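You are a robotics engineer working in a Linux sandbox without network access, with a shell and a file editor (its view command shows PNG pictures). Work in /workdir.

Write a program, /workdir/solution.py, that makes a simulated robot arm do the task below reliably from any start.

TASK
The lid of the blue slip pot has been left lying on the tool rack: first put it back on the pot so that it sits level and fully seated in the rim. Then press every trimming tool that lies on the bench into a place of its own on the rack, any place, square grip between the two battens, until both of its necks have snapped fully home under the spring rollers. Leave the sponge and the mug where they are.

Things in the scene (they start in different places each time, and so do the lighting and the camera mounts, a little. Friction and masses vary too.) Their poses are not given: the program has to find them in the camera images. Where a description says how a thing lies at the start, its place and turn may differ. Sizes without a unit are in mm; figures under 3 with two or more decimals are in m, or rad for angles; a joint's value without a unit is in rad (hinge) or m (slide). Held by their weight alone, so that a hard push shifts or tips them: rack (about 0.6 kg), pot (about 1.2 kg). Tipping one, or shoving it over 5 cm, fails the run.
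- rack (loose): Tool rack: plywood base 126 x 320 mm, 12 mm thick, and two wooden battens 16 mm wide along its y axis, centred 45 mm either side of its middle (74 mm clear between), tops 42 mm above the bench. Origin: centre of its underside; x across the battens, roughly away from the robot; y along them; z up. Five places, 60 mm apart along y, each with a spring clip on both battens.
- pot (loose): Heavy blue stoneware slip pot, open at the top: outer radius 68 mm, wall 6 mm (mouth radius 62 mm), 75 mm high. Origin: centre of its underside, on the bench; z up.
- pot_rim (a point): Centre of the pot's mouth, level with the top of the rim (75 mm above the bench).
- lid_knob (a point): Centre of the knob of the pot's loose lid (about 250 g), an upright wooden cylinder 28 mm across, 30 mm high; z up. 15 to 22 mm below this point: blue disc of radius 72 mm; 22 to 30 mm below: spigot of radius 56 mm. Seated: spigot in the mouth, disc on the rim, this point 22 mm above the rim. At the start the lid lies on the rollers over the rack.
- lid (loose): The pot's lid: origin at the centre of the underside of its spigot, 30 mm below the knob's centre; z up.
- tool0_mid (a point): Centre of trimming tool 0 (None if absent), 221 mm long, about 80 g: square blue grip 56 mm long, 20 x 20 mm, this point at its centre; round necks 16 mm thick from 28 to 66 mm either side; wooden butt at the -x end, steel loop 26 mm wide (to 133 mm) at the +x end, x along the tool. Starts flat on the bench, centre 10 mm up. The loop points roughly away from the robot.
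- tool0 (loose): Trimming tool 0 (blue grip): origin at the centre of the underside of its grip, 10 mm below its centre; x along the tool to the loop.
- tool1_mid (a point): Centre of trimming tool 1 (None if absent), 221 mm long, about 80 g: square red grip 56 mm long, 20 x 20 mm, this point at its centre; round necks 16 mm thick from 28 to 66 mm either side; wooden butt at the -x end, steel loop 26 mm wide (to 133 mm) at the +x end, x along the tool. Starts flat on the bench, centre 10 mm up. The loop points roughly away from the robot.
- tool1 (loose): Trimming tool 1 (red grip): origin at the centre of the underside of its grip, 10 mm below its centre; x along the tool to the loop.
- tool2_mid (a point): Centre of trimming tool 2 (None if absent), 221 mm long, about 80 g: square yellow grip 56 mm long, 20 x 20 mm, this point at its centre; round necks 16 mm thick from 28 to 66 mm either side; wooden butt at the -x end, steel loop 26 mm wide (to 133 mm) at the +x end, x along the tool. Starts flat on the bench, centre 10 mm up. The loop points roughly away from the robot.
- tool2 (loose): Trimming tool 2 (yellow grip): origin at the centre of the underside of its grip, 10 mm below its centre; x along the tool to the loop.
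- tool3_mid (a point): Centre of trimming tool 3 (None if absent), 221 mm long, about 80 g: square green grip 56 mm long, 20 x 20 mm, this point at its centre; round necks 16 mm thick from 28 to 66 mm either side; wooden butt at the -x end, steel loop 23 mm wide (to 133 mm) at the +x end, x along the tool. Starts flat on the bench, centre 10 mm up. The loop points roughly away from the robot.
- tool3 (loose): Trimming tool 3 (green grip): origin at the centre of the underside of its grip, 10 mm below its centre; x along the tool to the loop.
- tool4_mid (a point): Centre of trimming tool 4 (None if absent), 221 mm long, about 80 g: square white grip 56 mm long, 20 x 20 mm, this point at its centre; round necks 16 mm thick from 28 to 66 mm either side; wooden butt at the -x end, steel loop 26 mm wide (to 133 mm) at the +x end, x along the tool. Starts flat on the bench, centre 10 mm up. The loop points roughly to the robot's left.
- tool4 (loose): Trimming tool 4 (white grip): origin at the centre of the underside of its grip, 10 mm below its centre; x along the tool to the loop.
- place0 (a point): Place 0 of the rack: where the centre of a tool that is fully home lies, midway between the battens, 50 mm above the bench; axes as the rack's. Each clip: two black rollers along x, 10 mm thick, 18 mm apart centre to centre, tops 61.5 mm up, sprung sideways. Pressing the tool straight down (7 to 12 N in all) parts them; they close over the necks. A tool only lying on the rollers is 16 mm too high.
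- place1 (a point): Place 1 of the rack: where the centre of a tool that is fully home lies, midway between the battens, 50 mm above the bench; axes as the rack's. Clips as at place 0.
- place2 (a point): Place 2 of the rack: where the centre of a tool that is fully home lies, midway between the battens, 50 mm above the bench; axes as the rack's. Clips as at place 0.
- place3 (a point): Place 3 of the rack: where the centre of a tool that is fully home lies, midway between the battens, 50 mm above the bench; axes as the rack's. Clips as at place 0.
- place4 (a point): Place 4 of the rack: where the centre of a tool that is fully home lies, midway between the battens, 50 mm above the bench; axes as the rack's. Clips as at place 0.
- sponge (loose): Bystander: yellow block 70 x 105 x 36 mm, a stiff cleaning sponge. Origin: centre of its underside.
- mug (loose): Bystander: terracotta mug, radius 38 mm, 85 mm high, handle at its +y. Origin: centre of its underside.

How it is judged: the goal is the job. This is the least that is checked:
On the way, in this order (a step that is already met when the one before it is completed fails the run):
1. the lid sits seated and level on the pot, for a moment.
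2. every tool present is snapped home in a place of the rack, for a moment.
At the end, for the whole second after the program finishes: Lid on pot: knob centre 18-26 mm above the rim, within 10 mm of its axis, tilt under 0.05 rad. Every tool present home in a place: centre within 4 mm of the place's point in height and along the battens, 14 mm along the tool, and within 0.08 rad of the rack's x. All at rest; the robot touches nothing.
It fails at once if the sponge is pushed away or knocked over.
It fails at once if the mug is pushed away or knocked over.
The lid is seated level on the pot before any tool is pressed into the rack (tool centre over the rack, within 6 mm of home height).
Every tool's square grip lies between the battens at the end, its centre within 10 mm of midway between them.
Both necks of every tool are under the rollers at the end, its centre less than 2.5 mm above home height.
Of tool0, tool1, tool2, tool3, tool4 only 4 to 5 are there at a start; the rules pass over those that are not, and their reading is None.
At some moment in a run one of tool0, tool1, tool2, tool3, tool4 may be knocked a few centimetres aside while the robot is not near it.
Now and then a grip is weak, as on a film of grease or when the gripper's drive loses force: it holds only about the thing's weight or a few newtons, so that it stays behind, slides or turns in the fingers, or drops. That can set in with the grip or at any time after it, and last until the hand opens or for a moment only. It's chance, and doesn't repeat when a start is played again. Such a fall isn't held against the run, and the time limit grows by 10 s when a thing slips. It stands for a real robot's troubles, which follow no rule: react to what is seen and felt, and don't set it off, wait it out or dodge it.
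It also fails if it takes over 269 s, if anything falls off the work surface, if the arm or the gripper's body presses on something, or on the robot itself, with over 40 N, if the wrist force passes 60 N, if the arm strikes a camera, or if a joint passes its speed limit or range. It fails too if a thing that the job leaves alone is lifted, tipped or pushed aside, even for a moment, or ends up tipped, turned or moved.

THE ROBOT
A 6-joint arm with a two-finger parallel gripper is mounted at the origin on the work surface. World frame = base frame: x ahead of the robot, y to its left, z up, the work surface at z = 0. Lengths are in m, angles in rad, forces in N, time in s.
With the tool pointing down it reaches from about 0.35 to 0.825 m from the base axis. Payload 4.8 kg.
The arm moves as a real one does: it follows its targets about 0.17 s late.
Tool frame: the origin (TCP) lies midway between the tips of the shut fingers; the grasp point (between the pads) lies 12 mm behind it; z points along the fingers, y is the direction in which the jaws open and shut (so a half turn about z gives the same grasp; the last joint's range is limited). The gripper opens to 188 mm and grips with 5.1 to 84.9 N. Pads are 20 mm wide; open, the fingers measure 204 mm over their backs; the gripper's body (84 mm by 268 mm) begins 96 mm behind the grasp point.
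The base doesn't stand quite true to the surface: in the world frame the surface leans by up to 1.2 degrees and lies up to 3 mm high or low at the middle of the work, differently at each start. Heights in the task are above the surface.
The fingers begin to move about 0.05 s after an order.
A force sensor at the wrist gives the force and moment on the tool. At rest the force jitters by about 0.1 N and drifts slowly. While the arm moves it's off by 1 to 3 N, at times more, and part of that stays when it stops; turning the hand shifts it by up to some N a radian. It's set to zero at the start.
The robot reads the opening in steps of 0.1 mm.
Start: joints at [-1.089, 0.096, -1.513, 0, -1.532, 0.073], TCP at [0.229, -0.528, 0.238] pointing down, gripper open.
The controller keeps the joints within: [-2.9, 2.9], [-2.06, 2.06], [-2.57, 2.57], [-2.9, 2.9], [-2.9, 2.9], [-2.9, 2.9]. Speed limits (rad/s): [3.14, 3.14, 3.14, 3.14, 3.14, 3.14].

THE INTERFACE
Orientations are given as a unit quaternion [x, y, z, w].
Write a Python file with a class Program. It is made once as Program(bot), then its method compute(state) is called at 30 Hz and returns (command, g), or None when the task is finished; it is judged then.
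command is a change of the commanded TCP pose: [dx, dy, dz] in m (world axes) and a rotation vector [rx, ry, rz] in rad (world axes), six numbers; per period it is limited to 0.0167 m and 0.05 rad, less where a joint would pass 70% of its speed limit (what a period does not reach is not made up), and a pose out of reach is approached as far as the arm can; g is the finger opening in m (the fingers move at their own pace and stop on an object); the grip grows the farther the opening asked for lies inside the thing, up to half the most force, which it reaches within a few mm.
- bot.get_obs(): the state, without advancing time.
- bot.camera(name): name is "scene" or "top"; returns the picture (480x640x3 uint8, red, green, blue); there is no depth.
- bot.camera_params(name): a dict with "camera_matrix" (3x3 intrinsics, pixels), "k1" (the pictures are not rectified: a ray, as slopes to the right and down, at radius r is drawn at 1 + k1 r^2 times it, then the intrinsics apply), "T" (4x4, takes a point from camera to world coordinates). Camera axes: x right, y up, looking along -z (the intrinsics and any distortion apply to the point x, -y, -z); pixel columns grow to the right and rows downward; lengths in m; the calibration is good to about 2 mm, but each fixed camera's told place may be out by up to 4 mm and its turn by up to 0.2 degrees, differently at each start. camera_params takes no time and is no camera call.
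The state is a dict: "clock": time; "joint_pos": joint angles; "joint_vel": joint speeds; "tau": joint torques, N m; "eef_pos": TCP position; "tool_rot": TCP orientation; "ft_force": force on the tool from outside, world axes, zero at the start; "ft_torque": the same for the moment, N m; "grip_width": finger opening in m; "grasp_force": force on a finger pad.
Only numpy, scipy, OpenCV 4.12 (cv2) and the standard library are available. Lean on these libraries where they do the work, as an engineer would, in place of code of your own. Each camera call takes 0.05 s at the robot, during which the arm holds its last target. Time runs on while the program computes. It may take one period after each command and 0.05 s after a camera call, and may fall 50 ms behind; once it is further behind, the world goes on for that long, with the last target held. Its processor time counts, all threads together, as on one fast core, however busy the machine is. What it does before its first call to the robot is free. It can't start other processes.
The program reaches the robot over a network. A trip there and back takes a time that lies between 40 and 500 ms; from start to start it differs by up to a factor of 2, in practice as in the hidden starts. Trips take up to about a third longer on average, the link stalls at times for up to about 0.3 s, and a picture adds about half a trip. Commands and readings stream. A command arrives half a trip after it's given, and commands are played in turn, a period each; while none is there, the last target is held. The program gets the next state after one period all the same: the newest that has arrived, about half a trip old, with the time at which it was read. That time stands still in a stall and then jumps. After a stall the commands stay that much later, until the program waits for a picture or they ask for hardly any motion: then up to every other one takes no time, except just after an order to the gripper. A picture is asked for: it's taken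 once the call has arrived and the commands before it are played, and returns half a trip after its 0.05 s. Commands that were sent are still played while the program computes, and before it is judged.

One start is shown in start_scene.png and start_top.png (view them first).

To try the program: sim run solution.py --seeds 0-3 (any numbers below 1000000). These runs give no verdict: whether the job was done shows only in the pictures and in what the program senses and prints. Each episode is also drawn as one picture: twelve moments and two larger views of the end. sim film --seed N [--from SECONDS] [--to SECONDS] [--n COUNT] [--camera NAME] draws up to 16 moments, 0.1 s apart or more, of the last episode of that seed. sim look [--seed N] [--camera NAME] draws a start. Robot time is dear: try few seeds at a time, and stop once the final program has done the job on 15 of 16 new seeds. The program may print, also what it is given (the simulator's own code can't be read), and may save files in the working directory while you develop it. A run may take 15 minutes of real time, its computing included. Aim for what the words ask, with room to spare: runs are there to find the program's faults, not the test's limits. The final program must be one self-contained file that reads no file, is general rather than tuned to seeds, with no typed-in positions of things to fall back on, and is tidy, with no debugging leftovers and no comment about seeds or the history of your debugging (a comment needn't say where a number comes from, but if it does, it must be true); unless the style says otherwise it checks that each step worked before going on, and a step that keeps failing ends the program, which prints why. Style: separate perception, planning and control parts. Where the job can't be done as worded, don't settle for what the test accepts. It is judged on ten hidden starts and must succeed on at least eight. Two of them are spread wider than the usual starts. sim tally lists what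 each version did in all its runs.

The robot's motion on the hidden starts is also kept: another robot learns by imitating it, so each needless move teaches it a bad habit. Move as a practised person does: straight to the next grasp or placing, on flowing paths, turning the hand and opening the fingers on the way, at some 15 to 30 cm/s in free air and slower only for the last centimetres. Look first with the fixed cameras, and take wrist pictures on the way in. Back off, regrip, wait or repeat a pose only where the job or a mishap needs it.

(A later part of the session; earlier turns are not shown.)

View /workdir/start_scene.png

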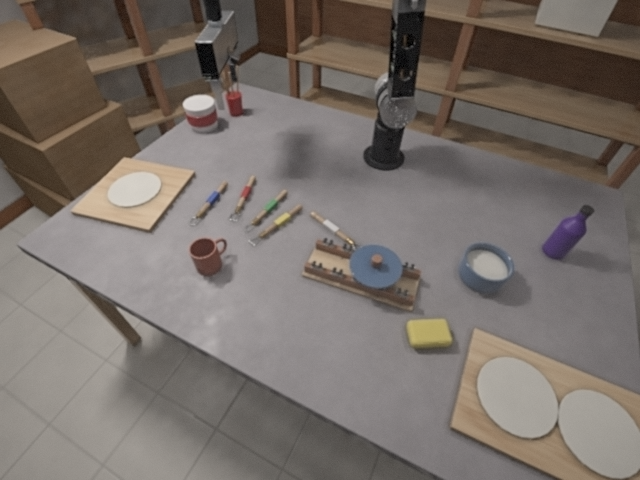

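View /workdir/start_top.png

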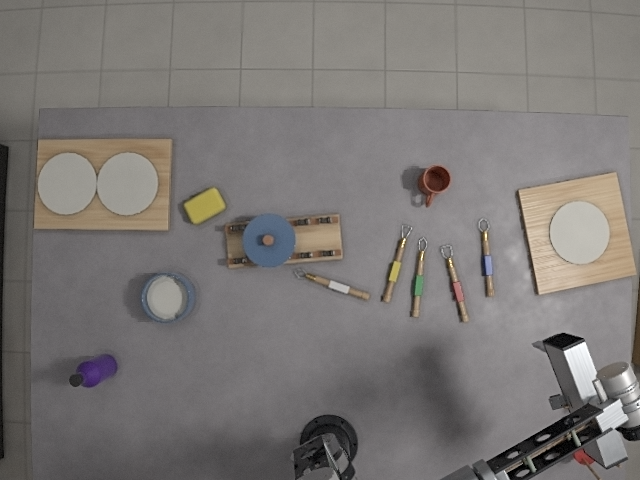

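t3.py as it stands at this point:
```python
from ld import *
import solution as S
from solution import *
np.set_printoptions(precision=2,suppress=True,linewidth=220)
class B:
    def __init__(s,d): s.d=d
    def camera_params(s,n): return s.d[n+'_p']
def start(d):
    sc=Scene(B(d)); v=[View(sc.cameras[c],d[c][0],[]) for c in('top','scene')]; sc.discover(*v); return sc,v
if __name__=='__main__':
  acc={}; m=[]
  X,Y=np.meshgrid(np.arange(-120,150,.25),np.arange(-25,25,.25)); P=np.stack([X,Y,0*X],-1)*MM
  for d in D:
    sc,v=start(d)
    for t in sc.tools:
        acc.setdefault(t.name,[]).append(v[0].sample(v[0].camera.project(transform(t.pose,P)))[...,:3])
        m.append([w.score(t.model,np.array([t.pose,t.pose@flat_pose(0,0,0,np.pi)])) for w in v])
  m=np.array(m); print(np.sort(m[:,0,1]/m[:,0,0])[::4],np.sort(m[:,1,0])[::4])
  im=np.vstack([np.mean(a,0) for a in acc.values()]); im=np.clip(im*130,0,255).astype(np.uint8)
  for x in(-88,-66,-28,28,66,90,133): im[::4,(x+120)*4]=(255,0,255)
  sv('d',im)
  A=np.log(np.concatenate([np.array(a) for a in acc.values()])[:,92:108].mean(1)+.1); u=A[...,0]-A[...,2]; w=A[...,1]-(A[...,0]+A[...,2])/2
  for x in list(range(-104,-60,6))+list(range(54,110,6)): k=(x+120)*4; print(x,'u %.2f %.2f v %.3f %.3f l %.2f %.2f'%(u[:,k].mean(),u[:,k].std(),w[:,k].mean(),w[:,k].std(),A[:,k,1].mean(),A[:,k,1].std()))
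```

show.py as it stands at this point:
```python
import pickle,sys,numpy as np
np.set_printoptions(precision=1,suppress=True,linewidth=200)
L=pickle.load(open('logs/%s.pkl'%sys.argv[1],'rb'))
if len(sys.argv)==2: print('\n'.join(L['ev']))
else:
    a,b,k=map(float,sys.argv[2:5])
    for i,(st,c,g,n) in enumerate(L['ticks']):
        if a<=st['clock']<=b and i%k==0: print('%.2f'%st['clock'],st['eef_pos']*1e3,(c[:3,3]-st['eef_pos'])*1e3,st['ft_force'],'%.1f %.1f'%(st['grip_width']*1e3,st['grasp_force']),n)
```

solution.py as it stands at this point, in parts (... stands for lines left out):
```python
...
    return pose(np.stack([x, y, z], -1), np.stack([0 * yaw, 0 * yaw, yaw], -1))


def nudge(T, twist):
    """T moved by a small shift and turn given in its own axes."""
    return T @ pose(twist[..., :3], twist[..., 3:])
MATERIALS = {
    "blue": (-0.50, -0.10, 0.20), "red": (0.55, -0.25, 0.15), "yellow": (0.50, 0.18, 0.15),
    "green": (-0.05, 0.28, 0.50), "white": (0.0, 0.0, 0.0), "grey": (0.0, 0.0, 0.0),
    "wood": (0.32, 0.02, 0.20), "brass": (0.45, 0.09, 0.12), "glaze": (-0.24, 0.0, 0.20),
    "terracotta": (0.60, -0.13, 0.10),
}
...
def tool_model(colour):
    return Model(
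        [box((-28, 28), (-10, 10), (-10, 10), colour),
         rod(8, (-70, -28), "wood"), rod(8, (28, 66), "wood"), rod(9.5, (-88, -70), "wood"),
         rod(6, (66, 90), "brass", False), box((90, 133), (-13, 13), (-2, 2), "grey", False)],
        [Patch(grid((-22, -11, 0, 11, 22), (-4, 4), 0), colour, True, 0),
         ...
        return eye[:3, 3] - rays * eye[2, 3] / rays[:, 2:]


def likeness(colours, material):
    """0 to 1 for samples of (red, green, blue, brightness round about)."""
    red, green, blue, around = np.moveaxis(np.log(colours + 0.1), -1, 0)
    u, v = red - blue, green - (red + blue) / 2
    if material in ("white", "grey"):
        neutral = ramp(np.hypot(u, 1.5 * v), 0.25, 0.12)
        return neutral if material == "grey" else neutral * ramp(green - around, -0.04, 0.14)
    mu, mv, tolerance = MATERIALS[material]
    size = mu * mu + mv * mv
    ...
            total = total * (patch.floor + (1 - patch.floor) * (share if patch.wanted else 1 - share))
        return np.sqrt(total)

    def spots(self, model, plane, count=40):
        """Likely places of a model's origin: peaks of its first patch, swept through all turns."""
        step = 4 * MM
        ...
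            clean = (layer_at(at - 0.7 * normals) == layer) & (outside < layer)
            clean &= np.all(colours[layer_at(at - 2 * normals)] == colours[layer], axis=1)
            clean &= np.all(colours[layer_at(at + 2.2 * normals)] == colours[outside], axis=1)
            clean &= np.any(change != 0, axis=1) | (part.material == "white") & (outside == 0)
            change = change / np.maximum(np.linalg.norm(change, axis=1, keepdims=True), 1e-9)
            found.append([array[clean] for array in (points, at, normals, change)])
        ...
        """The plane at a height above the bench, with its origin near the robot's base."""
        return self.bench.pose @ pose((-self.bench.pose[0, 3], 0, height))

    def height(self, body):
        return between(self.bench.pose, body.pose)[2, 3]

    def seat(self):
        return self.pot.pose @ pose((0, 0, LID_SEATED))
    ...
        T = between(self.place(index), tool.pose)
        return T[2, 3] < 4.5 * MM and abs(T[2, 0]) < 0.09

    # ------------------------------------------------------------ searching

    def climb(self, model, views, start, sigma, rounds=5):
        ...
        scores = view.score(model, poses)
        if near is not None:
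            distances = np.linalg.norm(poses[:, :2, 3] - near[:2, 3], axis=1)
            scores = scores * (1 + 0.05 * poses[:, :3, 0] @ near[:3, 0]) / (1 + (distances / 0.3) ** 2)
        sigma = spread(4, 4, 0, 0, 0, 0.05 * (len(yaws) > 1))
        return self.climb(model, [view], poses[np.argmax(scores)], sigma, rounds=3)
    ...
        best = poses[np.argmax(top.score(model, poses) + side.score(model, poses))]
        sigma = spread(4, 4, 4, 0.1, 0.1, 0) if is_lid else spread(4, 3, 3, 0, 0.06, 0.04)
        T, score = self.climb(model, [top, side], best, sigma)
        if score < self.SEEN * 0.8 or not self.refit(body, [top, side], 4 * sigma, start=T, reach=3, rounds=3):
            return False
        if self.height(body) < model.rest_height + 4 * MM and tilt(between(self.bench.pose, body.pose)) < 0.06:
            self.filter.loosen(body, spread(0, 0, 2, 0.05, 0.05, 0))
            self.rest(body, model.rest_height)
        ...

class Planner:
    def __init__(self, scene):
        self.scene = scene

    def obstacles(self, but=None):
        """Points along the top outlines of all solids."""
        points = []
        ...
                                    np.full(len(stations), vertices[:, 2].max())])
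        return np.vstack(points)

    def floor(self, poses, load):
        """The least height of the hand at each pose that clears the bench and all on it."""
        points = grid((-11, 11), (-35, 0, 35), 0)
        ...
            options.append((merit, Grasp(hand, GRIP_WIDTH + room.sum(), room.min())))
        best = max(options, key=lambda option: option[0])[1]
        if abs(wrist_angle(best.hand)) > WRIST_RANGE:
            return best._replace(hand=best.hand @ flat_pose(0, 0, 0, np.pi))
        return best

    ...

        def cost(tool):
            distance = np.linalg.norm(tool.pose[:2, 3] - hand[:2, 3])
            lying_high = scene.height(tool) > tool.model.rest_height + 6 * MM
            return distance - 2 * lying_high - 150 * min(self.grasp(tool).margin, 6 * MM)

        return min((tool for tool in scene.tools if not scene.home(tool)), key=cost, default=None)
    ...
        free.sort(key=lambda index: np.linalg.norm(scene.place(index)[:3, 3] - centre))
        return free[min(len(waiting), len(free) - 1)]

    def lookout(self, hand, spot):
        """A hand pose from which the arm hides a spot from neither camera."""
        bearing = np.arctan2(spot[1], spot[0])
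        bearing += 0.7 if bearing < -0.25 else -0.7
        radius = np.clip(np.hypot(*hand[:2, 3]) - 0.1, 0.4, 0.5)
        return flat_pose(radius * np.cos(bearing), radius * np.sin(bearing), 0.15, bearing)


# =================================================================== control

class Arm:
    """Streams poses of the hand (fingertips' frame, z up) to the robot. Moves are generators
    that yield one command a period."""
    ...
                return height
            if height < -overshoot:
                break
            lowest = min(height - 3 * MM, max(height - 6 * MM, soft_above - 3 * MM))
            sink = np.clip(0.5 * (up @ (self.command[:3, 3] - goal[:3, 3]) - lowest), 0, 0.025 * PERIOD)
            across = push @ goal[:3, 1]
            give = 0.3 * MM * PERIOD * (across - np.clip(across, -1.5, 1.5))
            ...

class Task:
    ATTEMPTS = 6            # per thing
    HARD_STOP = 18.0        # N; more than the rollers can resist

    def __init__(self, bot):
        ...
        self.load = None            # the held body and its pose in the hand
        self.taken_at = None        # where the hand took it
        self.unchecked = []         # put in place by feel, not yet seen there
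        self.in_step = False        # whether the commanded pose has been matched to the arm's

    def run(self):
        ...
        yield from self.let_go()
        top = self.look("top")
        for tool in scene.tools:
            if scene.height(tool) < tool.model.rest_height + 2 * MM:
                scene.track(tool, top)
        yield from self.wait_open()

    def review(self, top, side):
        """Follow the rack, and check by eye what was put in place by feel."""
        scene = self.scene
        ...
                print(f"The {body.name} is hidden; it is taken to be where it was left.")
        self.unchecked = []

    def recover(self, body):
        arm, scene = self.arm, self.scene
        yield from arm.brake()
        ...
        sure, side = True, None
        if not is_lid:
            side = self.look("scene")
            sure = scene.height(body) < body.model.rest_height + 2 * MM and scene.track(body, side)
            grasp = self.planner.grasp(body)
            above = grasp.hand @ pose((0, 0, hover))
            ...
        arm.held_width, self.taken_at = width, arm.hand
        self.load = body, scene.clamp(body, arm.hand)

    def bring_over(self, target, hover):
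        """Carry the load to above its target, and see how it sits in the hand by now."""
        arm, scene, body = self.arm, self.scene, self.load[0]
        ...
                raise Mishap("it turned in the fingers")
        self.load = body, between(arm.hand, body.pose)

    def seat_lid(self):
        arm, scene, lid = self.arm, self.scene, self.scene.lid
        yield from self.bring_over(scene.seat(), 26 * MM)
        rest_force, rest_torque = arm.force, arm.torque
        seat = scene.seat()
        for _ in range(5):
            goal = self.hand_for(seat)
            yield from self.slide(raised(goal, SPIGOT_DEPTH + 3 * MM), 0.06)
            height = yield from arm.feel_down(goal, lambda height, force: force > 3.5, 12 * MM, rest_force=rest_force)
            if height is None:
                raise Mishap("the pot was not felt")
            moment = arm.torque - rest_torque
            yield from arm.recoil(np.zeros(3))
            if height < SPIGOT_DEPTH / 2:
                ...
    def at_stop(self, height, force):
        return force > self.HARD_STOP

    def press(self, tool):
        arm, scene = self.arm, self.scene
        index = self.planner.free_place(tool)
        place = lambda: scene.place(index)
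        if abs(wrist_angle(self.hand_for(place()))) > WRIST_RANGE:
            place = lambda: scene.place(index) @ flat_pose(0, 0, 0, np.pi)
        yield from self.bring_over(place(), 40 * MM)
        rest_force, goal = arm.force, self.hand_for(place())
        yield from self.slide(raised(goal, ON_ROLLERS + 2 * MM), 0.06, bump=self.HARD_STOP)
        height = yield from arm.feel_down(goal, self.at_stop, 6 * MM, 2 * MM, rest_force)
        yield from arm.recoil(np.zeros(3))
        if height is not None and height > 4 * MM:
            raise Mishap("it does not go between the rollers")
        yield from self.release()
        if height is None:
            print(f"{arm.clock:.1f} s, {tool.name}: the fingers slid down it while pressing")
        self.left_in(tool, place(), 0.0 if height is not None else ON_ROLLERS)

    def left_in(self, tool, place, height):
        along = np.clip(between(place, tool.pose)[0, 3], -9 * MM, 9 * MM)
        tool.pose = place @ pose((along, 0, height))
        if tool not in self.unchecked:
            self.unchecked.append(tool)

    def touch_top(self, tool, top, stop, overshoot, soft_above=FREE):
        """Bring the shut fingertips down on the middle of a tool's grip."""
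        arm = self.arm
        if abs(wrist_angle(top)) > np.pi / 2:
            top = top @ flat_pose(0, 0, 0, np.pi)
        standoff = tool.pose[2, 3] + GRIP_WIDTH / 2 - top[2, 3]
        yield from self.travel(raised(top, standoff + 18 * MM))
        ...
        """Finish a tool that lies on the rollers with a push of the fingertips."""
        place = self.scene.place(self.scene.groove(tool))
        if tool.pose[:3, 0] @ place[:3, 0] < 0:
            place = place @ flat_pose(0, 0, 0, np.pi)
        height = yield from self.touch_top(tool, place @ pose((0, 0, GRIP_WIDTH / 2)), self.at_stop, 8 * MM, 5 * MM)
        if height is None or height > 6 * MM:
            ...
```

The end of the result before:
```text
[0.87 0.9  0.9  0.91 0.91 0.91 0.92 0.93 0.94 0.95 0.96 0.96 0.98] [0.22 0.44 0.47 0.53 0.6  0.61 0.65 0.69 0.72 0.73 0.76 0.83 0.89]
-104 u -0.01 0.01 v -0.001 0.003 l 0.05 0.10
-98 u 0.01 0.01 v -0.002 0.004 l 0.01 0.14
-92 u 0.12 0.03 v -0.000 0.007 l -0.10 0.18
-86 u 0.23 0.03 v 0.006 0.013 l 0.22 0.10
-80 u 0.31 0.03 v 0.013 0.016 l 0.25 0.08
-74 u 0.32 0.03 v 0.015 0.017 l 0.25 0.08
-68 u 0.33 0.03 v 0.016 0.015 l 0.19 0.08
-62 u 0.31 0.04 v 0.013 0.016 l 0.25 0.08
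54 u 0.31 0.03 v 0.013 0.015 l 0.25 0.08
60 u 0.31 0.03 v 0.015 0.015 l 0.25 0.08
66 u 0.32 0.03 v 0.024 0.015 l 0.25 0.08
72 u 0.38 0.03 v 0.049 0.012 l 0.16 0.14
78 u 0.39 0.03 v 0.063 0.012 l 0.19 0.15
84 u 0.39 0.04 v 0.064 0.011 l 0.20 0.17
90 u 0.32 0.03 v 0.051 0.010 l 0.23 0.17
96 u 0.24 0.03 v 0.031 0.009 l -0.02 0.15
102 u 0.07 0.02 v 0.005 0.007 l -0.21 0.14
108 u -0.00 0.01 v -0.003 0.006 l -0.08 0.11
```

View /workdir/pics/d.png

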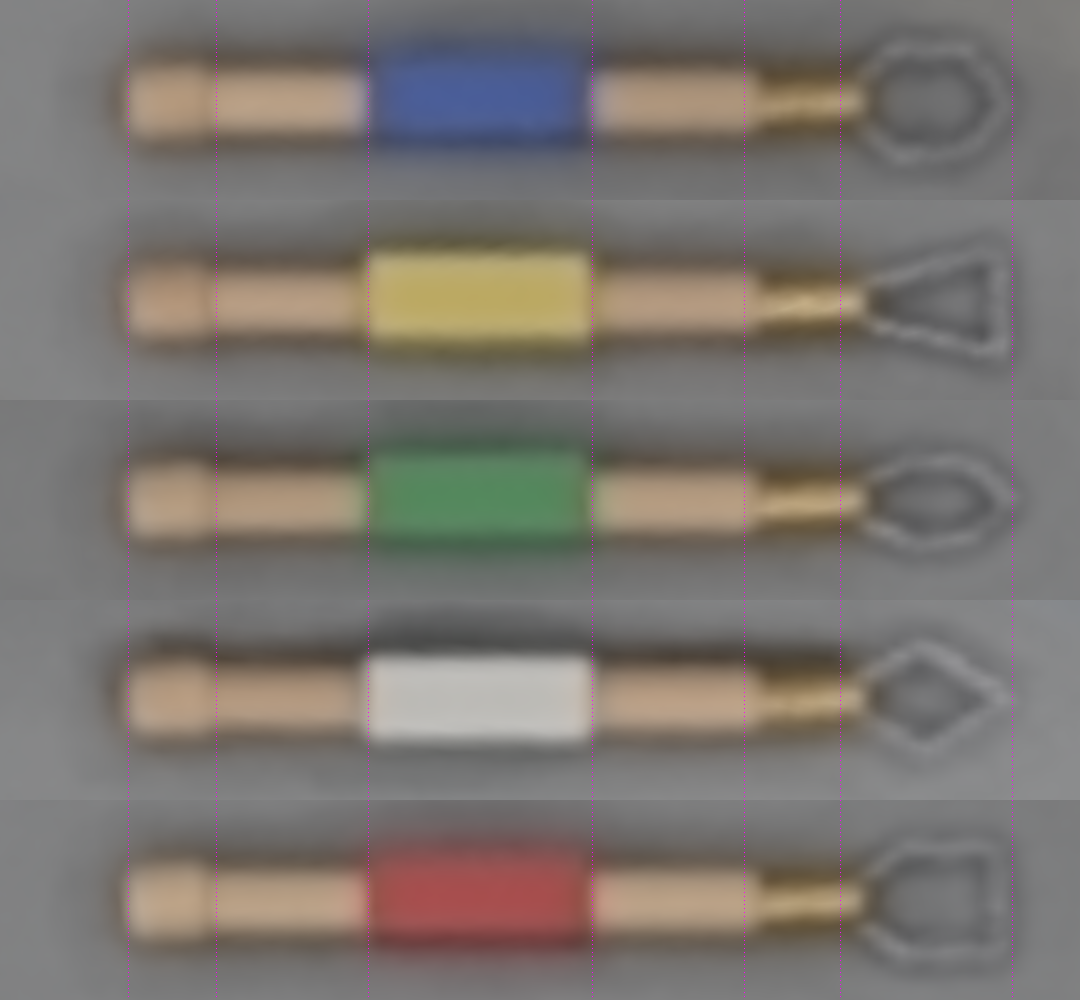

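```bash
cd /workdir; cat > ed.py <<'E'
def edit(*pairs,f='solution.py'):
    s=open(f).read()
    for a,b in pairs:
        if isinstance(a,tuple):
            i=s.index(a[0]); j=s.index(a[1],i); s=s[:i]+b+s[j:]
        else:
            assert s.count(a)==1,(s.count(a),a); s=s.replace(a,b)
    open(f,'w').write(s)
E
python3 - <<'E'
from ed import edit
edit(
(("         rod(8, (-70, -28)","        10 * MM)"),'''         rod(8, (-67, -28), "wood"), rod(8, (28, 69), "wood"), rod(9.5, (-88, -67), "wood"),
         rod(6.5, (69, 96), "brass"), box((96, 133), (-13, 13), (-2, 2), "grey", False)],
        [Patch(grid((-23, -11, 0, 11, 23), (-3, 3), 0), colour, True, 0),
         Patch(grid((-36, -46, -57, -68, -79), (-2, 2), 0), "wood", True, 0),
         Patch(grid((36, 47, 58, 69, 80), (-2, 2), 0), "wood", True, 0),
         Patch(grid((-38, 38), (-2, 2), 0), colour, False, 0.5),
         Patch(grid((-80, -68, 68, 80), (-24, 24), 0), "wood", False, 0.3)],
'''),
('"wood": (0.32, 0.02, 0.20), "brass": (0.45, 0.09, 0.12)','"wood": (0.28, 0.02, 0.20), "brass": (0.38, 0.06, 0.12)'),
('clean &= np.any(change != 0, axis=1) |','clean &= (np.linalg.norm(change, axis=1) > 0.15) |'),
('''def likeness(colours, material):
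    """0 to 1 for samples of (red, green, blue, brightness round about)."""
    red, green, blue, around = np.moveaxis(np.log(colours + 0.1), -1, 0)
    u, v = red - blue, green - (red + blue) / 2
''','''def tones(colours):
    """Two hue measures and the relative brightness of samples (red, green, blue, surroundings)."""
    red, green, blue, around = np.moveaxis(np.log(colours + 0.1), -1, 0)
    return red - blue, green - (red + blue) / 2, green - around


def likeness(colours, material):
    """How much samples look like a material, 0 to 1."""
    u, v, brightness = tones(colours)
'''),
("ramp(green - around, -0.04, 0.14)","ramp(brightness, -0.04, 0.14)"),
('''    def spots(self,''','''    def forwardness(self, T):
        """Positive if a tool at this pose has its brass ferrule, which is yellower and longer
        than the butt, at +x."""
        u, v, _ = tones(self.sample(self.camera.project(transform(T, grid((-97, -93, -83, -77, 77, 83, 93, 97), 0, 0)))))
        return np.mean(u[6:] - u[:2]) + 4 * np.mean(v[4:6] - v[2:4])

    def spots(self,'''),
('''        if score < self.SEEN * 0.8 or not''','''        if not is_lid and top.forwardness(T) + 0.5 * side.forwardness(T) + 0.1 * T[:3, 0] @ body.pose[:3, 0] < 0:
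            T = T @ HALF_TURN
        if score < self.SEEN * 0.8 or not'''),
("scores * (1 + 0.05 * poses[:, :3, 0] @ near[:3, 0]) / (1","scores / (1"),
('''def nudge(T''','''HALF_TURN = flat_pose(0, 0, 0, np.pi)


def nudge(T'''),
(('''    def obstacles(self''','''    def floor('''),'''    def rim(self, thing):
        """Points along the top outlines of a thing's solids."""
        if self.rims.get(thing, (None,))[0] is not thing.pose:
            points = []
            for vertices, _ in thing.solids():
                hull = cv2.convexHull(vertices[:, :2].astype(np.float32))[:, 0]
                loop = np.vstack([hull, hull[:1]])
                run = np.r_[0, np.cumsum(np.linalg.norm(np.diff(loop, axis=0), axis=1))]
                stations = np.arange(0, run[-1], 3 * MM)
                points.append(np.c_[np.interp(stations, run, loop[:, 0]), np.interp(stations, run, loop[:, 1]),
                                    np.full(len(stations), vertices[:, 2].max())])
            self.rims[thing] = thing.pose, np.vstack(points)
        return self.rims[thing][1]

    def obstacles(self, but=None):
        return np.vstack([self.rim(thing) for thing in self.scene.things if thing is not but])

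'''),
('''        self.scene = scene

    def rim''','''        self.scene, self.rims = scene, {}

    def rim'''),
(('''    def lookout(''','''# ======'''),'''    def lookout(self, hand, spot):
        """A hand pose drawn in towards the base, where the arm hides nothing of the work and
        least of all a given spot."""
        bearing, away = np.arctan2(hand[1, 3], hand[0, 3]), np.arctan2(spot[1], spot[0])
        if np.hypot(*spot[:2]) < 0.5:
            bearing = away - np.copysign(0.75, away)
        bearing = np.clip(bearing, -0.6, 0.6)
        return flat_pose(0.37 * np.cos(bearing), 0.37 * np.sin(bearing), 0.18)


'''),
('''            lowest = min(height - 3 * MM, max(height - 6 * MM, soft_above - 3 * MM))
''','''            lead = (3.2 + np.clip(push @ up / 6, 0, 2.8)) * MM
            lowest = min(height - lead, max(height - 6.5 * MM, soft_above - 3 * MM))
'''),
("HARD_STOP = 18.0 ","HARD_STOP = 16.0 "),
(('''    def bring_over(''','''        rest_force, rest_torque = arm'''),'''    def seat_lid(self):
        arm, scene, lid = self.arm, self.scene, self.scene.lid
        yield from self.travel(raised(self.hand_for(scene.seat()), 26 * MM))
        yield from arm.arrive(2.5 * MM)
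        side = self.look("scene")
        arm.check_load()
        if not scene.check_held(lid, side):
            found = scene.find_held(lid, self.look("top"), side)
            if not found or tilt(between(arm.hand, lid.pose)) > 0.5:
                raise Mishap("it turned in the fingers")
        self.load = lid, between(arm.hand, lid.pose)
'''),
(('''    def press(self''','''    def touch_top('''),'''    def press(self, tool):
        arm, scene = self.arm, self.scene
        place = scene.place(self.planner.free_place(tool))
        if abs(wrist_angle(self.hand_for(place))) > WRIST_RANGE:
            place = place @ HALF_TURN
        goal = self.hand_for(place)
        yield from self.travel(raised(goal, ON_ROLLERS + 4 * MM))
        height = yield from arm.feel_down(goal, self.at_stop, 5 * MM, soft_above=2 * MM)
        yield from arm.recoil(np.zeros(3))
        yield from self.release()
        if height is None:
            print(f"{arm.clock:.1f} s, {tool.name}: the fingers slid down it while pressing")
            self.left_in(tool, place, ON_ROLLERS)
        elif height > 4.5 * MM:
            raise Mishap("it stopped short of home")
        else:
            self.left_in(tool, place, 0.0)

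    def left_in(self, tool, place, height):
        along = np.clip(between(place, tool.pose)[0, 3], -9 * MM, 9 * MM)
        tool.pose = place @ pose((along, 0, height))
        self.felt_home[tool] += height == 0
        if tool not in self.unchecked:
            self.unchecked.append(tool)

'''),
('''        self.in_step = False ''','''        self.felt_home = Counter()  # how often each tool was felt to reach the battens
        self.in_step = False '''),
(('''    def review(''','''    def recover('''),'''    def verify(self, body, views):
        """Check by eye a thing that was put in place by feel; False if it is not to be seen.
        Twice feeling a tool reach the battens counts for more than its height in the pictures."""
        scene = self.scene
        saved, was_placed = scene.filter.save(), scene.placed(body)
        seen = scene.inspect(body, views)
        trusted = self.felt_home[body] >= 2 and scene.groove(body) is not None
        if not seen or was_placed and (scene.placed(body) or trusted):
            scene.filter.restore(saved)
        return seen

    def review(self, top, side):
        """Follow the rack, and look over what was put in place since the last time."""
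        self.scene.track_rack([top])
        self.unchecked = [body for body in self.unchecked if not self.verify(body, [top, side])]

    def survey(self, spot, lost=None):
        """Move the arm out of the way and look everything over with both cameras."""
        scene = self.scene
        yield from self.travel(self.planner.lookout(self.arm.command, spot))
        yield from self.arm.arrive(10 * MM)
        top, side = self.look("top"), self.look("scene")
        scene.track_rack([top])
        if lost is scene.lid:
            scene.refit(scene.pot, [top, side], spread(3, 3, 0, 0, 0, 0), reach=4)
        if lost is not None and not scene.relocate(lost, top, side):
            raise GiveUp(f"the {lost.name} is not to be seen")
        for body in [scene.lid] + scene.tools:
            if body is not lost:
                seen = scene.track(body, top) if scene.lies_flat(body) else self.verify(body, [top, side])
                if not seen and not scene.relocate(body, top, side):
                    print(f"The {body.name} is hidden; it is taken to be where it was left.")
        self.unchecked = []

'''),
("            if scene.height(tool) < tool.model.rest_height + 2 * MM:\n","            if scene.lies_flat(tool):\n"),
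("sure = scene.height(body) < body.model.rest_height + 2 * MM and","sure = scene.lies_flat(body) and"),
('''    def height(self, body):
        return between(self.bench.pose, body.pose)[2, 3]
''','''    def lies_flat(self, body, within=2 * MM):
        T = between(self.bench.pose, body.pose)
        return T[2, 3] < body.model.rest_height + within and tilt(T) < 0.06
'''),
("        if self.height(body) < model.rest_height + 4 * MM and tilt(between(self.bench.pose, body.pose)) < 0.06:","        if self.lies_flat(body, within=4.5 * MM):"),
('''            lying_high = scene.height(tool) > tool.model.rest_height + 6 * MM
            return distance - 2 * lying_high - 150''','''            return distance + 2 * scene.lies_flat(tool) - 150'''),
('''    # ------------------------------------------------------------ searching''','''    def placed(self, body):
        return self.lid_seated() if body is self.lid else self.home(body)

    # ------------------------------------------------------------ searching'''),
("best.hand @ flat_pose(0, 0, 0, np.pi)","best.hand @ HALF_TURN"),
("top = top @ flat_pose(0, 0, 0, np.pi)","top = top @ HALF_TURN"),
("place = place @ flat_pose(0, 0, 0, np.pi)","place = place @ HALF_TURN"),
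)
E
cat > t4.py <<'E'
from t3 import *
import time
r={}
for d in D:
    t=time.process_time(); sc,v=start(d); t=time.process_time()-t
    print('%.2f'%t,[x.name[0] for x in sc.tools],np.array([[w.score(t.model,t.pose[None])[0] for t in sc.tools] for w in v]).ravel(),np.array([[w.forwardness(t.pose) for t in sc.tools] for w in v]).ravel())
    for t in sc.tools:
        r.setdefault(t.name,[]).append([likeness(v[1].sample(v[1].camera.project(transform(t.pose,p.points))),p.material).mean() for p in t.model.patches])
for k in r: print(k,np.mean(r[k],0),np.min(r[k],0),np.max(r[k],0))
E
python3 t4.py; python3 mkdev.py;  sim run dev.py --seeds 5 | tee out.txt; python3 show.py $(grep -o 'log [0-9]*' out.txt | cut -c5-) | grep -v ' fit \|arch\|track .*top'
```

```text
0.61 ['b', 'y', 'g', 'w'] [0.96 1.   0.96 1.   0.76 0.93 0.8  0.47] [0.48 0.44 0.47 0.41 0.3  0.23 0.23 0.3 ]
0.71 ['b', 'r', 'g', 'w'] [1.   1.   0.99 1.   0.7  0.89 0.81 0.93] [0.32 0.29 0.27 0.27 0.16 0.11 0.18 0.16]
0.55 ['b', 'r', 'y', 'g'] [1.   1.   1.   0.98 0.76 0.83 0.83 0.8 ] [0.36 0.36 0.33 0.33 0.16 0.18 0.12 0.16]
0.56 ['b', 'r', 'y', 'g'] [0.98 0.98 1.   0.98 0.57 0.72 0.8  0.72] [0.41 0.4  0.45 0.41 0.25 0.24 0.16 0.21]
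0.57 ['b', 'r', 'y', 'g'] [0.98 0.99 0.97 0.99 0.75 0.85 0.91 0.79] [0.42 0.45 0.43 0.36 0.25 0.25 0.23 0.24]
0.59 ['b', 'r', 'y', 'g', 'w'] [1.   1.   0.99 1.   1.   0.71 0.82 0.95 0.79 0.81] [0.27 0.37 0.41 0.31 0.38 0.14 0.22 0.19 0.13 0.66]
0.60 ['b', 'r', 'y', 'g', 'w'] [0.94 0.99 1.   1.   0.97 0.51 0.61 0.81 0.55 0.52] [ 0.34  0.33  0.38  0.38  0.35  0.24  0.36  0.23  0.34 -0.17]
0.58 ['b', 'r', 'y', 'g'] [0.98 1.   0.98 1.   0.67 0.86 0.91 0.76] [0.43 0.49 0.45 0.44 0.26 0.28 0.3  0.3 ]
0.56 ['b', 'r', 'y', 'g'] [0.99 0.99 0.98 1.   0.78 0.81 0.91 0.8 ] [0.34 0.43 0.41 0.39 0.21 0.18 0.2  0.19]
0.65 ['b', 'r', 'y', 'g', 'w'] [1.   0.99 1.   1.   1.   0.29 0.62 0.67 0.56 0.55] [0.42 0.42 0.45 0.43 0.48 0.24 0.18 0.2  0.23 0.25]
0.59 ['b', 'r', 'g', 'w'] [1.   1.   0.97 1.   0.76 0.82 0.79 0.91] [0.39 0.36 0.36 0.3  0.19 0.22 0.18 0.17]
0.56 ['b', 'r', 'y', 'w'] [0.92 0.96 1.   1.   0.69 0.72 0.84 0.59] [0.54 0.46 0.42 0.41 0.26 0.23 0.19 0.33]
blue tool [0.75 0.66 0.94 0.   0.03] [0.15 0.37 0.83 0.   0.  ] [0.87 0.79 1.   0.   0.29]
yellow tool [0.85 0.94 0.98 0.12 0.  ] [0.61 0.8  0.92 0.   0.  ] [0.98 1.   1.   0.28 0.03]
green tool [0.77 0.75 0.96 0.   0.  ] [0.49 0.55 0.69 0.   0.  ] [0.82 0.82 1.   0.   0.04]
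white tool [0.89 0.75 0.84 0.18 0.  ] [0.45 0.28 0.38 0.   0.  ] [1.   0.96 1.   0.41 0.  ]
red tool [0.86 0.74 0.97 0.06 0.  ] [0.82 0.51 0.82 0.   0.  ] [0.93 0.92 1.   0.25 0.05]
seed 5: ran (44.31 s, 0.9 s of it while the program computed)
  peaks (forces smoothed over 0.04 s; joint_speed as a share of its limit): {'wrist_N': 23.72, 'joint_speed': 0.27}
  printed:
    Done: the lid is on the pot and 4 tools are in the rack.
    log 45333
seed 5 drawn, picture: /workdir/pics/film_16_5.png
1 run
0.46 discover  ['top', 'scene'] ->   (766 ms)
0.46 next_thing  [] ->   (0 ms)
7.71 check_held lid ['scene'] -> True [-0.1  0.  -0.4 -0.1  3.3  0. ] (21 ms)
9.68 feel -> -0.9 F [-0.3 -0.3  2.2] off [ 0.3  0.5 -0.9  0.2  0.4  0.3]
10.13 next_thing  [] ->   (19 ms)
12.82 track blue tool ['scene'] -> True [ 0. -0.  0.  0.  0.  0.] (21 ms)
13.76 track_rack  ['top'] ->   (7 ms)
13.76 inspect lid ['top', 'scene'] -> True [-0.5  0.5 -1.4  3.4  5.1 -0. ] (24 ms)
17.26 feel -> 0.7 F [-5.3 -2.3 15.6] off [-0.6 -0.   0.7 -2.1  2.6  1. ]
17.56 next_thing  [] ->   (14 ms)
20.00 track yellow tool ['scene'] -> True [ 0.  0.  0. -0.  0.  0.] (15 ms)
20.90 track_rack  ['top'] ->   (19 ms)
20.90 inspect blue tool ['top', 'scene'] -> True [ -0.6   0.2   0.2   0.6 -25.  -11.6] (39 ms)
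24.72 feel -> -0.5 F [-5.7 -2.5 16.7] off [-0.7  0.2 -0.5 -0.8  3.3  0.5]
25.03 next_thing  [] ->   (15 ms)
27.62 track green tool ['scene'] -> True [ 0.  0. -0.  0.  0.  0.] (16 ms)
28.53 track_rack  ['top'] ->   (12 ms)
28.53 inspect yellow tool ['top', 'scene'] -> True [  0.3   0.4   1.    0.2 -24.8 -12.3] (39 ms)
32.40 feel -> -0.3 F [-4.  -1.9 15.9] off [-0.5  0.2 -0.3 -0.9  3.   1.3]
32.70 next_thing  [] ->   (8 ms)
35.63 track red tool ['scene'] -> True [ 0.  0. -0. -0.  0.  0.] (14 ms)
36.53 track_rack  ['top'] ->   (16 ms)
36.53 inspect green tool ['top', 'scene'] -> True [  0.2   0.2   0.9   0.  -21.5  -6.4] (40 ms)
40.90 feel -> 0.4 F [-3.3 -1.6 17.5] off [-0.5  0.2  0.4 -0.3  3.5 -0. ]
41.19 next_thing  [] ->   (0 ms)
42.82 track_rack  ['top'] ->   (14 ms)
42.82 inspect lid ['top', 'scene'] -> True [-0.5  0.5 -1.3  5.8  6.7  0. ] (24 ms)
42.82 inspect blue tool ['top', 'scene'] -> True [ -0.5   0.    0.8   0.5 -29.3 -12.6] (35 ms)
42.82 inspect red tool ['top', 'scene'] -> True [  0.5   0.    0.6   0.5 -31.9  -8.8] (35 ms)
42.82 inspect yellow tool ['top', 'scene'] -> True [  0.6   0.3   0.8   0.2 -16.7 -13.5] (35 ms)
42.82 inspect green tool ['top', 'scene'] -> True [  0.2   0.1   1.1   0.1 -26.7 -10.7] (31 ms)
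42.82 next_thing  [] ->   (4 ms)
```

View /workdir/pics/film_16_5.png

```bash
cd /workdir; python3 show.py 45333 17.2 26 3; python3 ov.py 45333 42.6r 42.82r
```

View /workdir/pics/d.png

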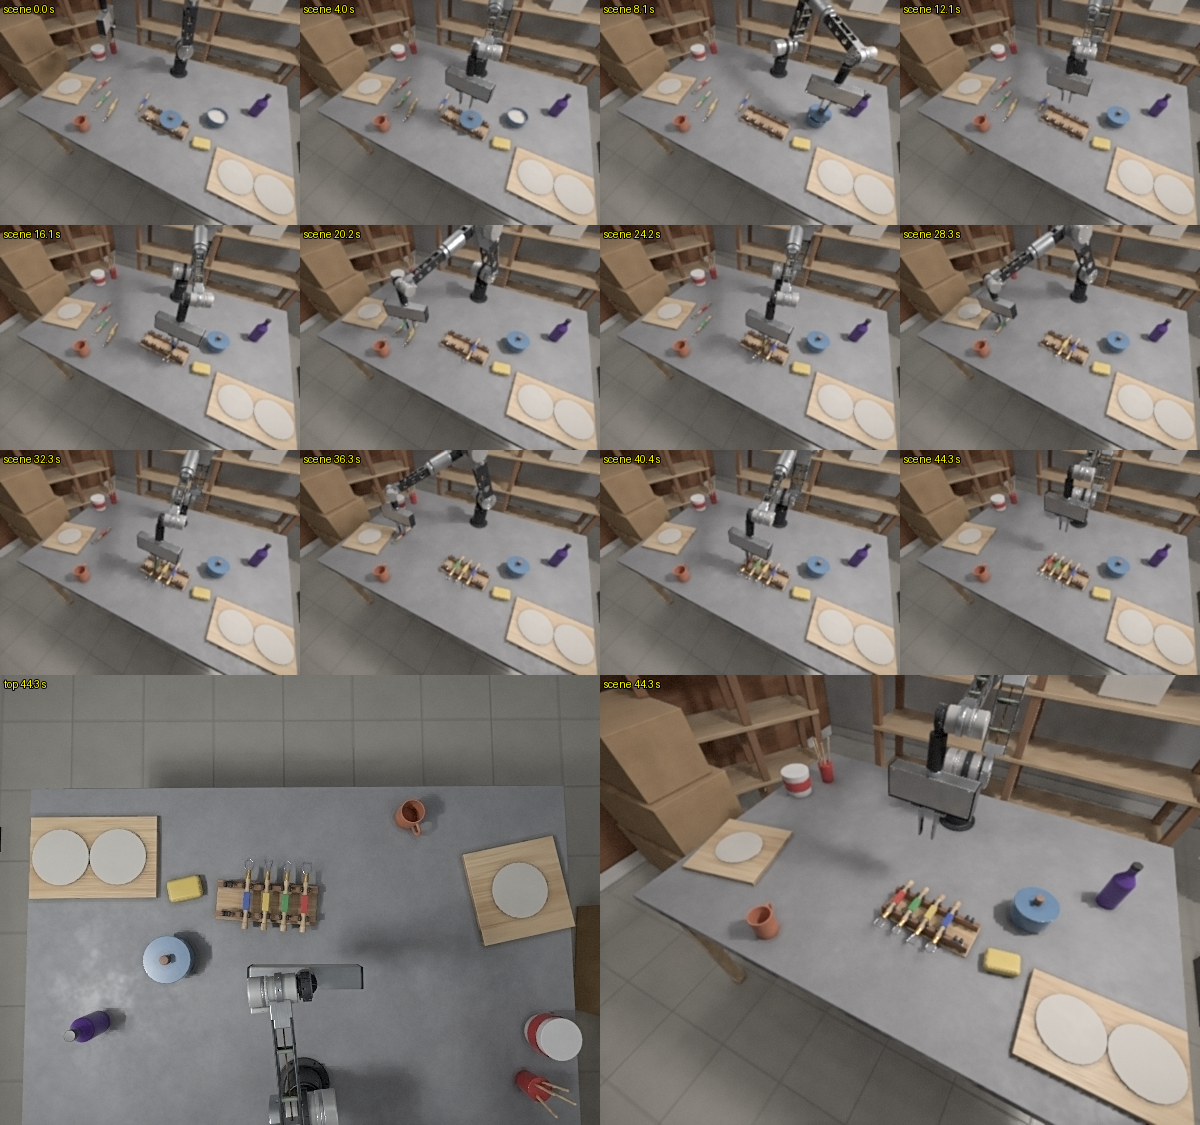

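```text
17.26 [574.4 170.   49.5] [0. 0. 0.] [-5.3 -2.3 15.6] 19.7 42.4 press/recoil
17.36 [574.4 170.   49.5] [-0.  0.  0.] [-7.  -2.7 20.5] 19.7 42.4 press/release/let_go/wait
17.60 [574.9 170.8  48.1] [-0.6 -0.7  2.1] [-0.1 -0.8  2.5] 35.5 0.0 pick/travel/follow
17.69 [574.3 170.5  47.7] [ 0.1 -0.5  9.5] [-0.6 -0.9  0.2] 37.6 0.0 pick/travel/follow
17.80 [574.8 170.7  47.4] [-0.4 -1.  24.6] [ 0.2 -0.5 -0.9] 38.0 0.0 pick/travel/follow
17.90 [572.4 169.9  49.2] [ 2.4 -4.4 33. ] [-0.3 -1.6 -3.1] 38.0 0.0 pick/travel/follow
18.00 [572.1 169.8  60.8] [  4.  -17.8  23.3] [ 0.3 -0.7 -0.4] 38.0 0.0 pick/travel/follow
18.10 [574.9 169.7  74. ] [  3.4 -40.4  10. ] [0.8 1.7 1.2] 38.0 0.0 pick/travel/follow
18.20 [576.  160.3  80.7] [  4.9 -57.6   3.4] [-1.3  0.7  0.9] 39.7 0.0 pick/travel/follow
18.30 [580.5 143.1  85.3] [  3.  -67.3  -1.2] [-1.   1.3  0.2] 43.5 0.0 pick/travel/follow
18.40 [583.3 119.3  86.2] [  2.8 -70.5  -2.2] [-0.4 -0.5  0.7] 43.9 0.0 pick/travel/follow
18.50 [586.   93.2  86.4] [  2.7 -71.3  -2.3] [ 1.6 -2.  -0.2] 44.0 0.0 pick/travel/follow
18.60 [588.7  66.4  86.4] [  2.6 -71.5  -2.8] [ 1.2 -0.2 -0.3] 44.0 0.0 pick/travel/follow
18.70 [591.   39.4  86.5] [  2.9 -71.4  -5.2] [ 1.   0.6 -0.4] 44.0 0.0 pick/travel/follow
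18.80 [592.   12.2  86.4] [  4.6 -71.1  -9.7] [0.4 0.2 0.4] 44.0 0.0 pick/travel/follow
18.90 [593.5 -14.7  85.3] [  5.7 -71.1 -13.5] [-1.1 -0.   0.2] 44.0 0.0 pick/travel/follow
19.00 [595.2 -41.6  82. ] [  6.6 -71.2 -15.1] [-0.1  0.7 -0.9] 44.0 0.0 pick/travel/follow
19.10 [597.9 -68.4  77.7] [  6.5 -71.3 -15.7] [-0.  -0.6 -0.8] 44.0 0.0 pick/travel/follow
19.20 [600.5 -95.3  72.9] [  6.5 -71.4 -15.8] [ 0.8 -0.1 -0.2] 44.0 0.0 pick/travel/follow
19.30 [ 603.2 -122.1   68.1] [  6.4 -71.5 -15.9] [ 0.7 -0.7  0. ] 44.0 0.0 pick/travel/follow
19.39 [ 605.8 -146.8   63.7] [  6.5 -73.8 -16.3] [-0.2 -1.1  0.4] 44.0 0.0 pick/travel/follow
19.49 [ 608.5 -173.6   58.8] [  6.3 -72.9 -16.4] [-0.3  0.6 -1. ] 44.0 0.0 pick/travel/follow
19.60 [ 611.4 -202.7   53.5] [  5.3 -63.9 -15.6] [ 0.2  0.4 -0.5] 44.0 0.0 pick/travel/follow
19.70 [ 614.2 -229.    48.6] [  3.5 -47.6 -13.1] [-0.4  0.5 -0.6] 44.0 0.0 pick/travel/follow
19.80 [ 616.4 -252.5   43.9] [  1.5 -26.4  -8.9] [ 1.1  0.1 -0.1] 44.0 0.0 pick/travel/follow
20.03 [ 617.2 -277.6   37.4] [ 0.7 -1.3 -2.7] [-0.1 -2.1  0.3] 44.0 0.0 pick/slide/follow
20.13 [ 617.8 -278.    36.3] [ 0.1 -0.9 -5.5] [ 0.1 -0.3 -0.1] 44.0 0.0 pick/slide/follow
20.23 [ 618.6 -277.3   35.4] [ -0.8  -1.4 -12.1] [ 0.  -0.8  0.2] 44.0 0.0 pick/slide/follow
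20.33 [ 620.5 -275.7   33.3] [ -2.7  -2.9 -17.8] [-0.  -0.9  0.1] 44.0 0.0 pick/slide/follow
20.43 [ 622.7 -275.9   29.3] [ -4.9  -2.6 -21.6] [ 0.3 -0.9  0.8] 44.0 0.0 pick/slide/follow
20.53 [ 621.2 -277.    21.2] [ -3.4  -1.4 -19. ] [-0.3 -1.2  0.2] 44.0 0.0 pick/slide/follow
20.63 [ 619.9 -277.2   12.7] [ -2.2  -1.1 -11.6] [-0.2 -0.4 -0.5] 44.0 0.0 pick/slide/follow
20.73 [ 618.8 -277.5    5.7] [-1.1 -0.8 -4.6] [-0.2 -1.4 -0.8] 44.0 0.0 pick/wait
21.02 [ 618.3 -278.1    1.3] [-0.6 -0.3 -0.1] [-0.3 -0.7  0.8] 19.7 42.4 press/travel/follow
21.12 [ 618.3 -278.1    1.3] [-0.6 -0.2  4.1] [-0.3 -0.5  1.4] 19.7 42.4 press/travel/follow
21.21 [ 618.3 -278.1    1.3] [-0.9  2.  17.7] [-0.2 -0.6  1.6] 19.7 42.4 press/travel/follow
21.32 [ 618.  -277.9    1.3] [-1.8 11.9 35.3] [ 2.2 -0.7  1.1] 19.7 42.4 press/travel/follow
21.42 [ 613.  -275.9    6. ] [ 0.7 30.1 48.4] [-0.2 -0.3 -2.1] 19.7 42.4 press/travel/follow
21.52 [ 612.2 -274.2   22.8] [-1.6 54.5 49.3] [ 0.1 -1.3 -2.3] 19.7 42.4 press/travel/follow
21.62 [ 614.1 -262.4   44.8] [-6.9 69.8 40.9] [0.7 1.1 1.2] 19.7 42.4 press/travel/follow
21.72 [ 612.4 -239.    62.8] [-8.5 73.6 27.1] [-0.1 -0.3 -0.7] 19.7 42.4 press/travel/follow
21.82 [ 610.3 -213.2   78.5] [-9.7 74.9 11.6] [ 2.1 -0.6  1.3] 19.7 42.4 press/travel/follow
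21.92 [ 607.8 -185.3   87.2] [-10.6  74.1   2.8] [ 0.4 -0.6  0.8] 19.7 42.4 press/travel/follow
22.02 [ 604.7 -155.6   90.1] [-10.8  71.5  -0.1] [ 0.1 -1.8  0.7] 19.7 42.4 press/travel/follow
22.11 [ 600.6 -130.5   90.9] [-10.   73.5  -0.9] [ 0.6  0.  -1. ] 19.7 42.4 press/travel/follow
22.22 [ 597.  -100.9   91.2] [-9.7 71.  -1.2] [1.9 0.5 0.3] 19.7 42.4 press/travel/follow
22.32 [593.8 -73.9  91.3] [-9.8 71.2 -1.3] [ 0.5 -0.  -1.1] 19.7 42.4 press/travel/follow
22.42 [590.6 -46.9  91.4] [-9.9 71.2 -1.4] [ 0.5 -0.2  0.4] 19.7 42.4 press/travel/follow
22.52 [587.4 -19.8  91.5] [-10.1  71.3  -1.4] [-0.4 -2.2 -1.3] 19.7 42.4 press/travel/follow
22.62 [584.2   7.3  91.5] [-10.1  70.3  -1.4] [-0.4 -0.6 -0.2] 19.7 42.4 press/travel/follow
22.72 [581.   34.3  91.5] [-9.3 63.5 -1.9] [-0.8  0.2  0.3] 19.7 42.4 press/travel/follow
22.81 [578.2  58.6  91.5] [-7.7 49.2 -7.3] [ 0.2  0.2 -0.8] 19.7 42.4 press/travel/follow
22.92 [575.3  83.4  91.2] [ -5.1  26.8 -17.4] [-0.9  1.2 -0.4] 19.7 42.4 press/travel/follow
23.01 [574.1  97.7  90. ] [ -3.9  12.5 -21.6] [ 0.7  1.2 -1. ] 19.7 42.4 press/travel/follow
23.12 [573.3 106.   83. ] [ -3.1   4.2 -15.1] [-0.   0.  -0.3] 19.7 42.4 press/fd/feel_down
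23.22 [571.5 108.4  74.8] [-1.3  1.8 -6.9] [-1.  -0.3 -0.9] 19.7 42.4 press/fd/feel_down
23.32 [571.1 109.3  70.9] [-1.   0.9 -5.2] [-0.8  0.  -1.3] 19.7 42.4 press/fd/feel_down
23.42 [571.  109.8  69.1] [-0.8  0.5 -5.8] [-0.  -0.5 -0.3] 19.7 42.4 press/fd/feel_down
23.52 [570.9 110.1  67.4] [-0.8  0.2 -5.8] [-0.4 -0.  -0.3] 19.7 42.4 press/fd/feel_down
23.62 [570.7 110.3  65. ] [-0.5  0.  -5.7] [-0.9 -0.7 -1. ] 19.7 42.4 press/fd/feel_down
23.72 [570.6 110.1  63.2] [-0.5  0.2 -5.9] [-0.7 -1.8  1.2] 19.7 42.4 press/fd/feel_down
23.82 [570.4 110.   61.5] [-0.3  0.3 -5.9] [-0.1 -1.7  3.2] 19.7 42.4 press/fd/feel_down
23.92 [570.3 110.   59.5] [-0.2  0.4 -5.8] [-0.2 -1.3  4.4] 19.7 42.4 press/fd/feel_down
24.02 [570.2 110.   57.2] [-0.2  0.4 -5.7] [-0.4 -1.8  3.8] 19.7 42.4 press/fd/feel_down
24.12 [570.1 110.3  54.8] [-0.1  0.1 -5.7] [ 0.2 -2.6  2.2] 19.7 42.4 press/fd/feel_down
24.22 [569.8 110.3  52.2] [ 0.2  0.1 -4.9] [-0.4 -1.7  0.4] 19.7 42.4 press/fd/feel_down
24.32 [569.6 110.3  49.6] [ 0.5  0.1 -2.9] [-0.1 -1.3 -1.3] 19.7 42.4 press/fd/feel_down
24.42 [569.4 110.4  47.8] [ 0.6  0.  -2.7] [-0.2 -1.5 -0.2] 19.7 42.4 press/fd/feel_down
24.52 [569.4 110.4  47.7] [ 0.6  0.  -3.7] [-1.5 -1.9  4.7] 19.7 42.4 press/fd/feel_down
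24.62 [569.5 110.4  47.6] [ 0.6  0.  -4.8] [-4.  -2.3 11.7] 19.7 42.4 press/fd/feel_down
24.72 [569.4 110.4  47.5] [0. 0. 0.] [-5.7 -2.5 16.7] 19.7 42.4 press/recoil
24.82 [569.5 110.4  47.5] [-0. -0.  0.] [-7.3 -2.8 21.6] 19.7 42.4 press/release/let_go/wait
25.07 [569.5 112.   46. ] [-0.  -1.5  2.2] [-0.3  0.7  3.1] 35.0 0.0 pick/travel/follow
25.17 [568.6 111.6  45.6] [ 0.8 -1.2  9.8] [ 0.  -1.3  1.2] 37.6 0.0 pick/travel/follow
25.27 [569.5 111.9  45.1] [-0.  -1.7 25.4] [ 0.2 -0.7 -0.8] 38.0 0.0 pick/travel/follow
25.37 [567.5 111.4  47.4] [ 2.1 -5.5 33.7] [-0.4 -0.6 -2.2] 38.0 0.0 pick/travel/follow
25.47 [566.8 111.2  59.4] [  3.2 -18.8  23.7] [ 0.5 -1.  -0.4] 38.0 0.0 pick/travel/follow
25.57 [570.3 110.4  72.8] [  0.3 -40.8  10.3] [2.5 1.8 0.5] 38.0 0.0 pick/travel/follow
25.66 [570.5 101.9  79.2] [  0.8 -59.1   3.9] [1.4 1.3 0.4] 38.9 0.0 pick/travel/follow
25.77 [573.1  82.8  83.5] [ -1.  -66.9  -0.5] [0.  0.7 0.8] 43.5 0.0 pick/travel/follow
25.86 [575.   61.2  85.2] [ -2.2 -72.3  -2.8] [1.3 0.4 0.9] 43.9 0.0 pick/travel/follow
25.97 [576.   32.6  85.4] [ -2.4 -70.7  -5.4] [-0.5 -1.1  0.3] 44.0 0.0 pick/travel/follow
```

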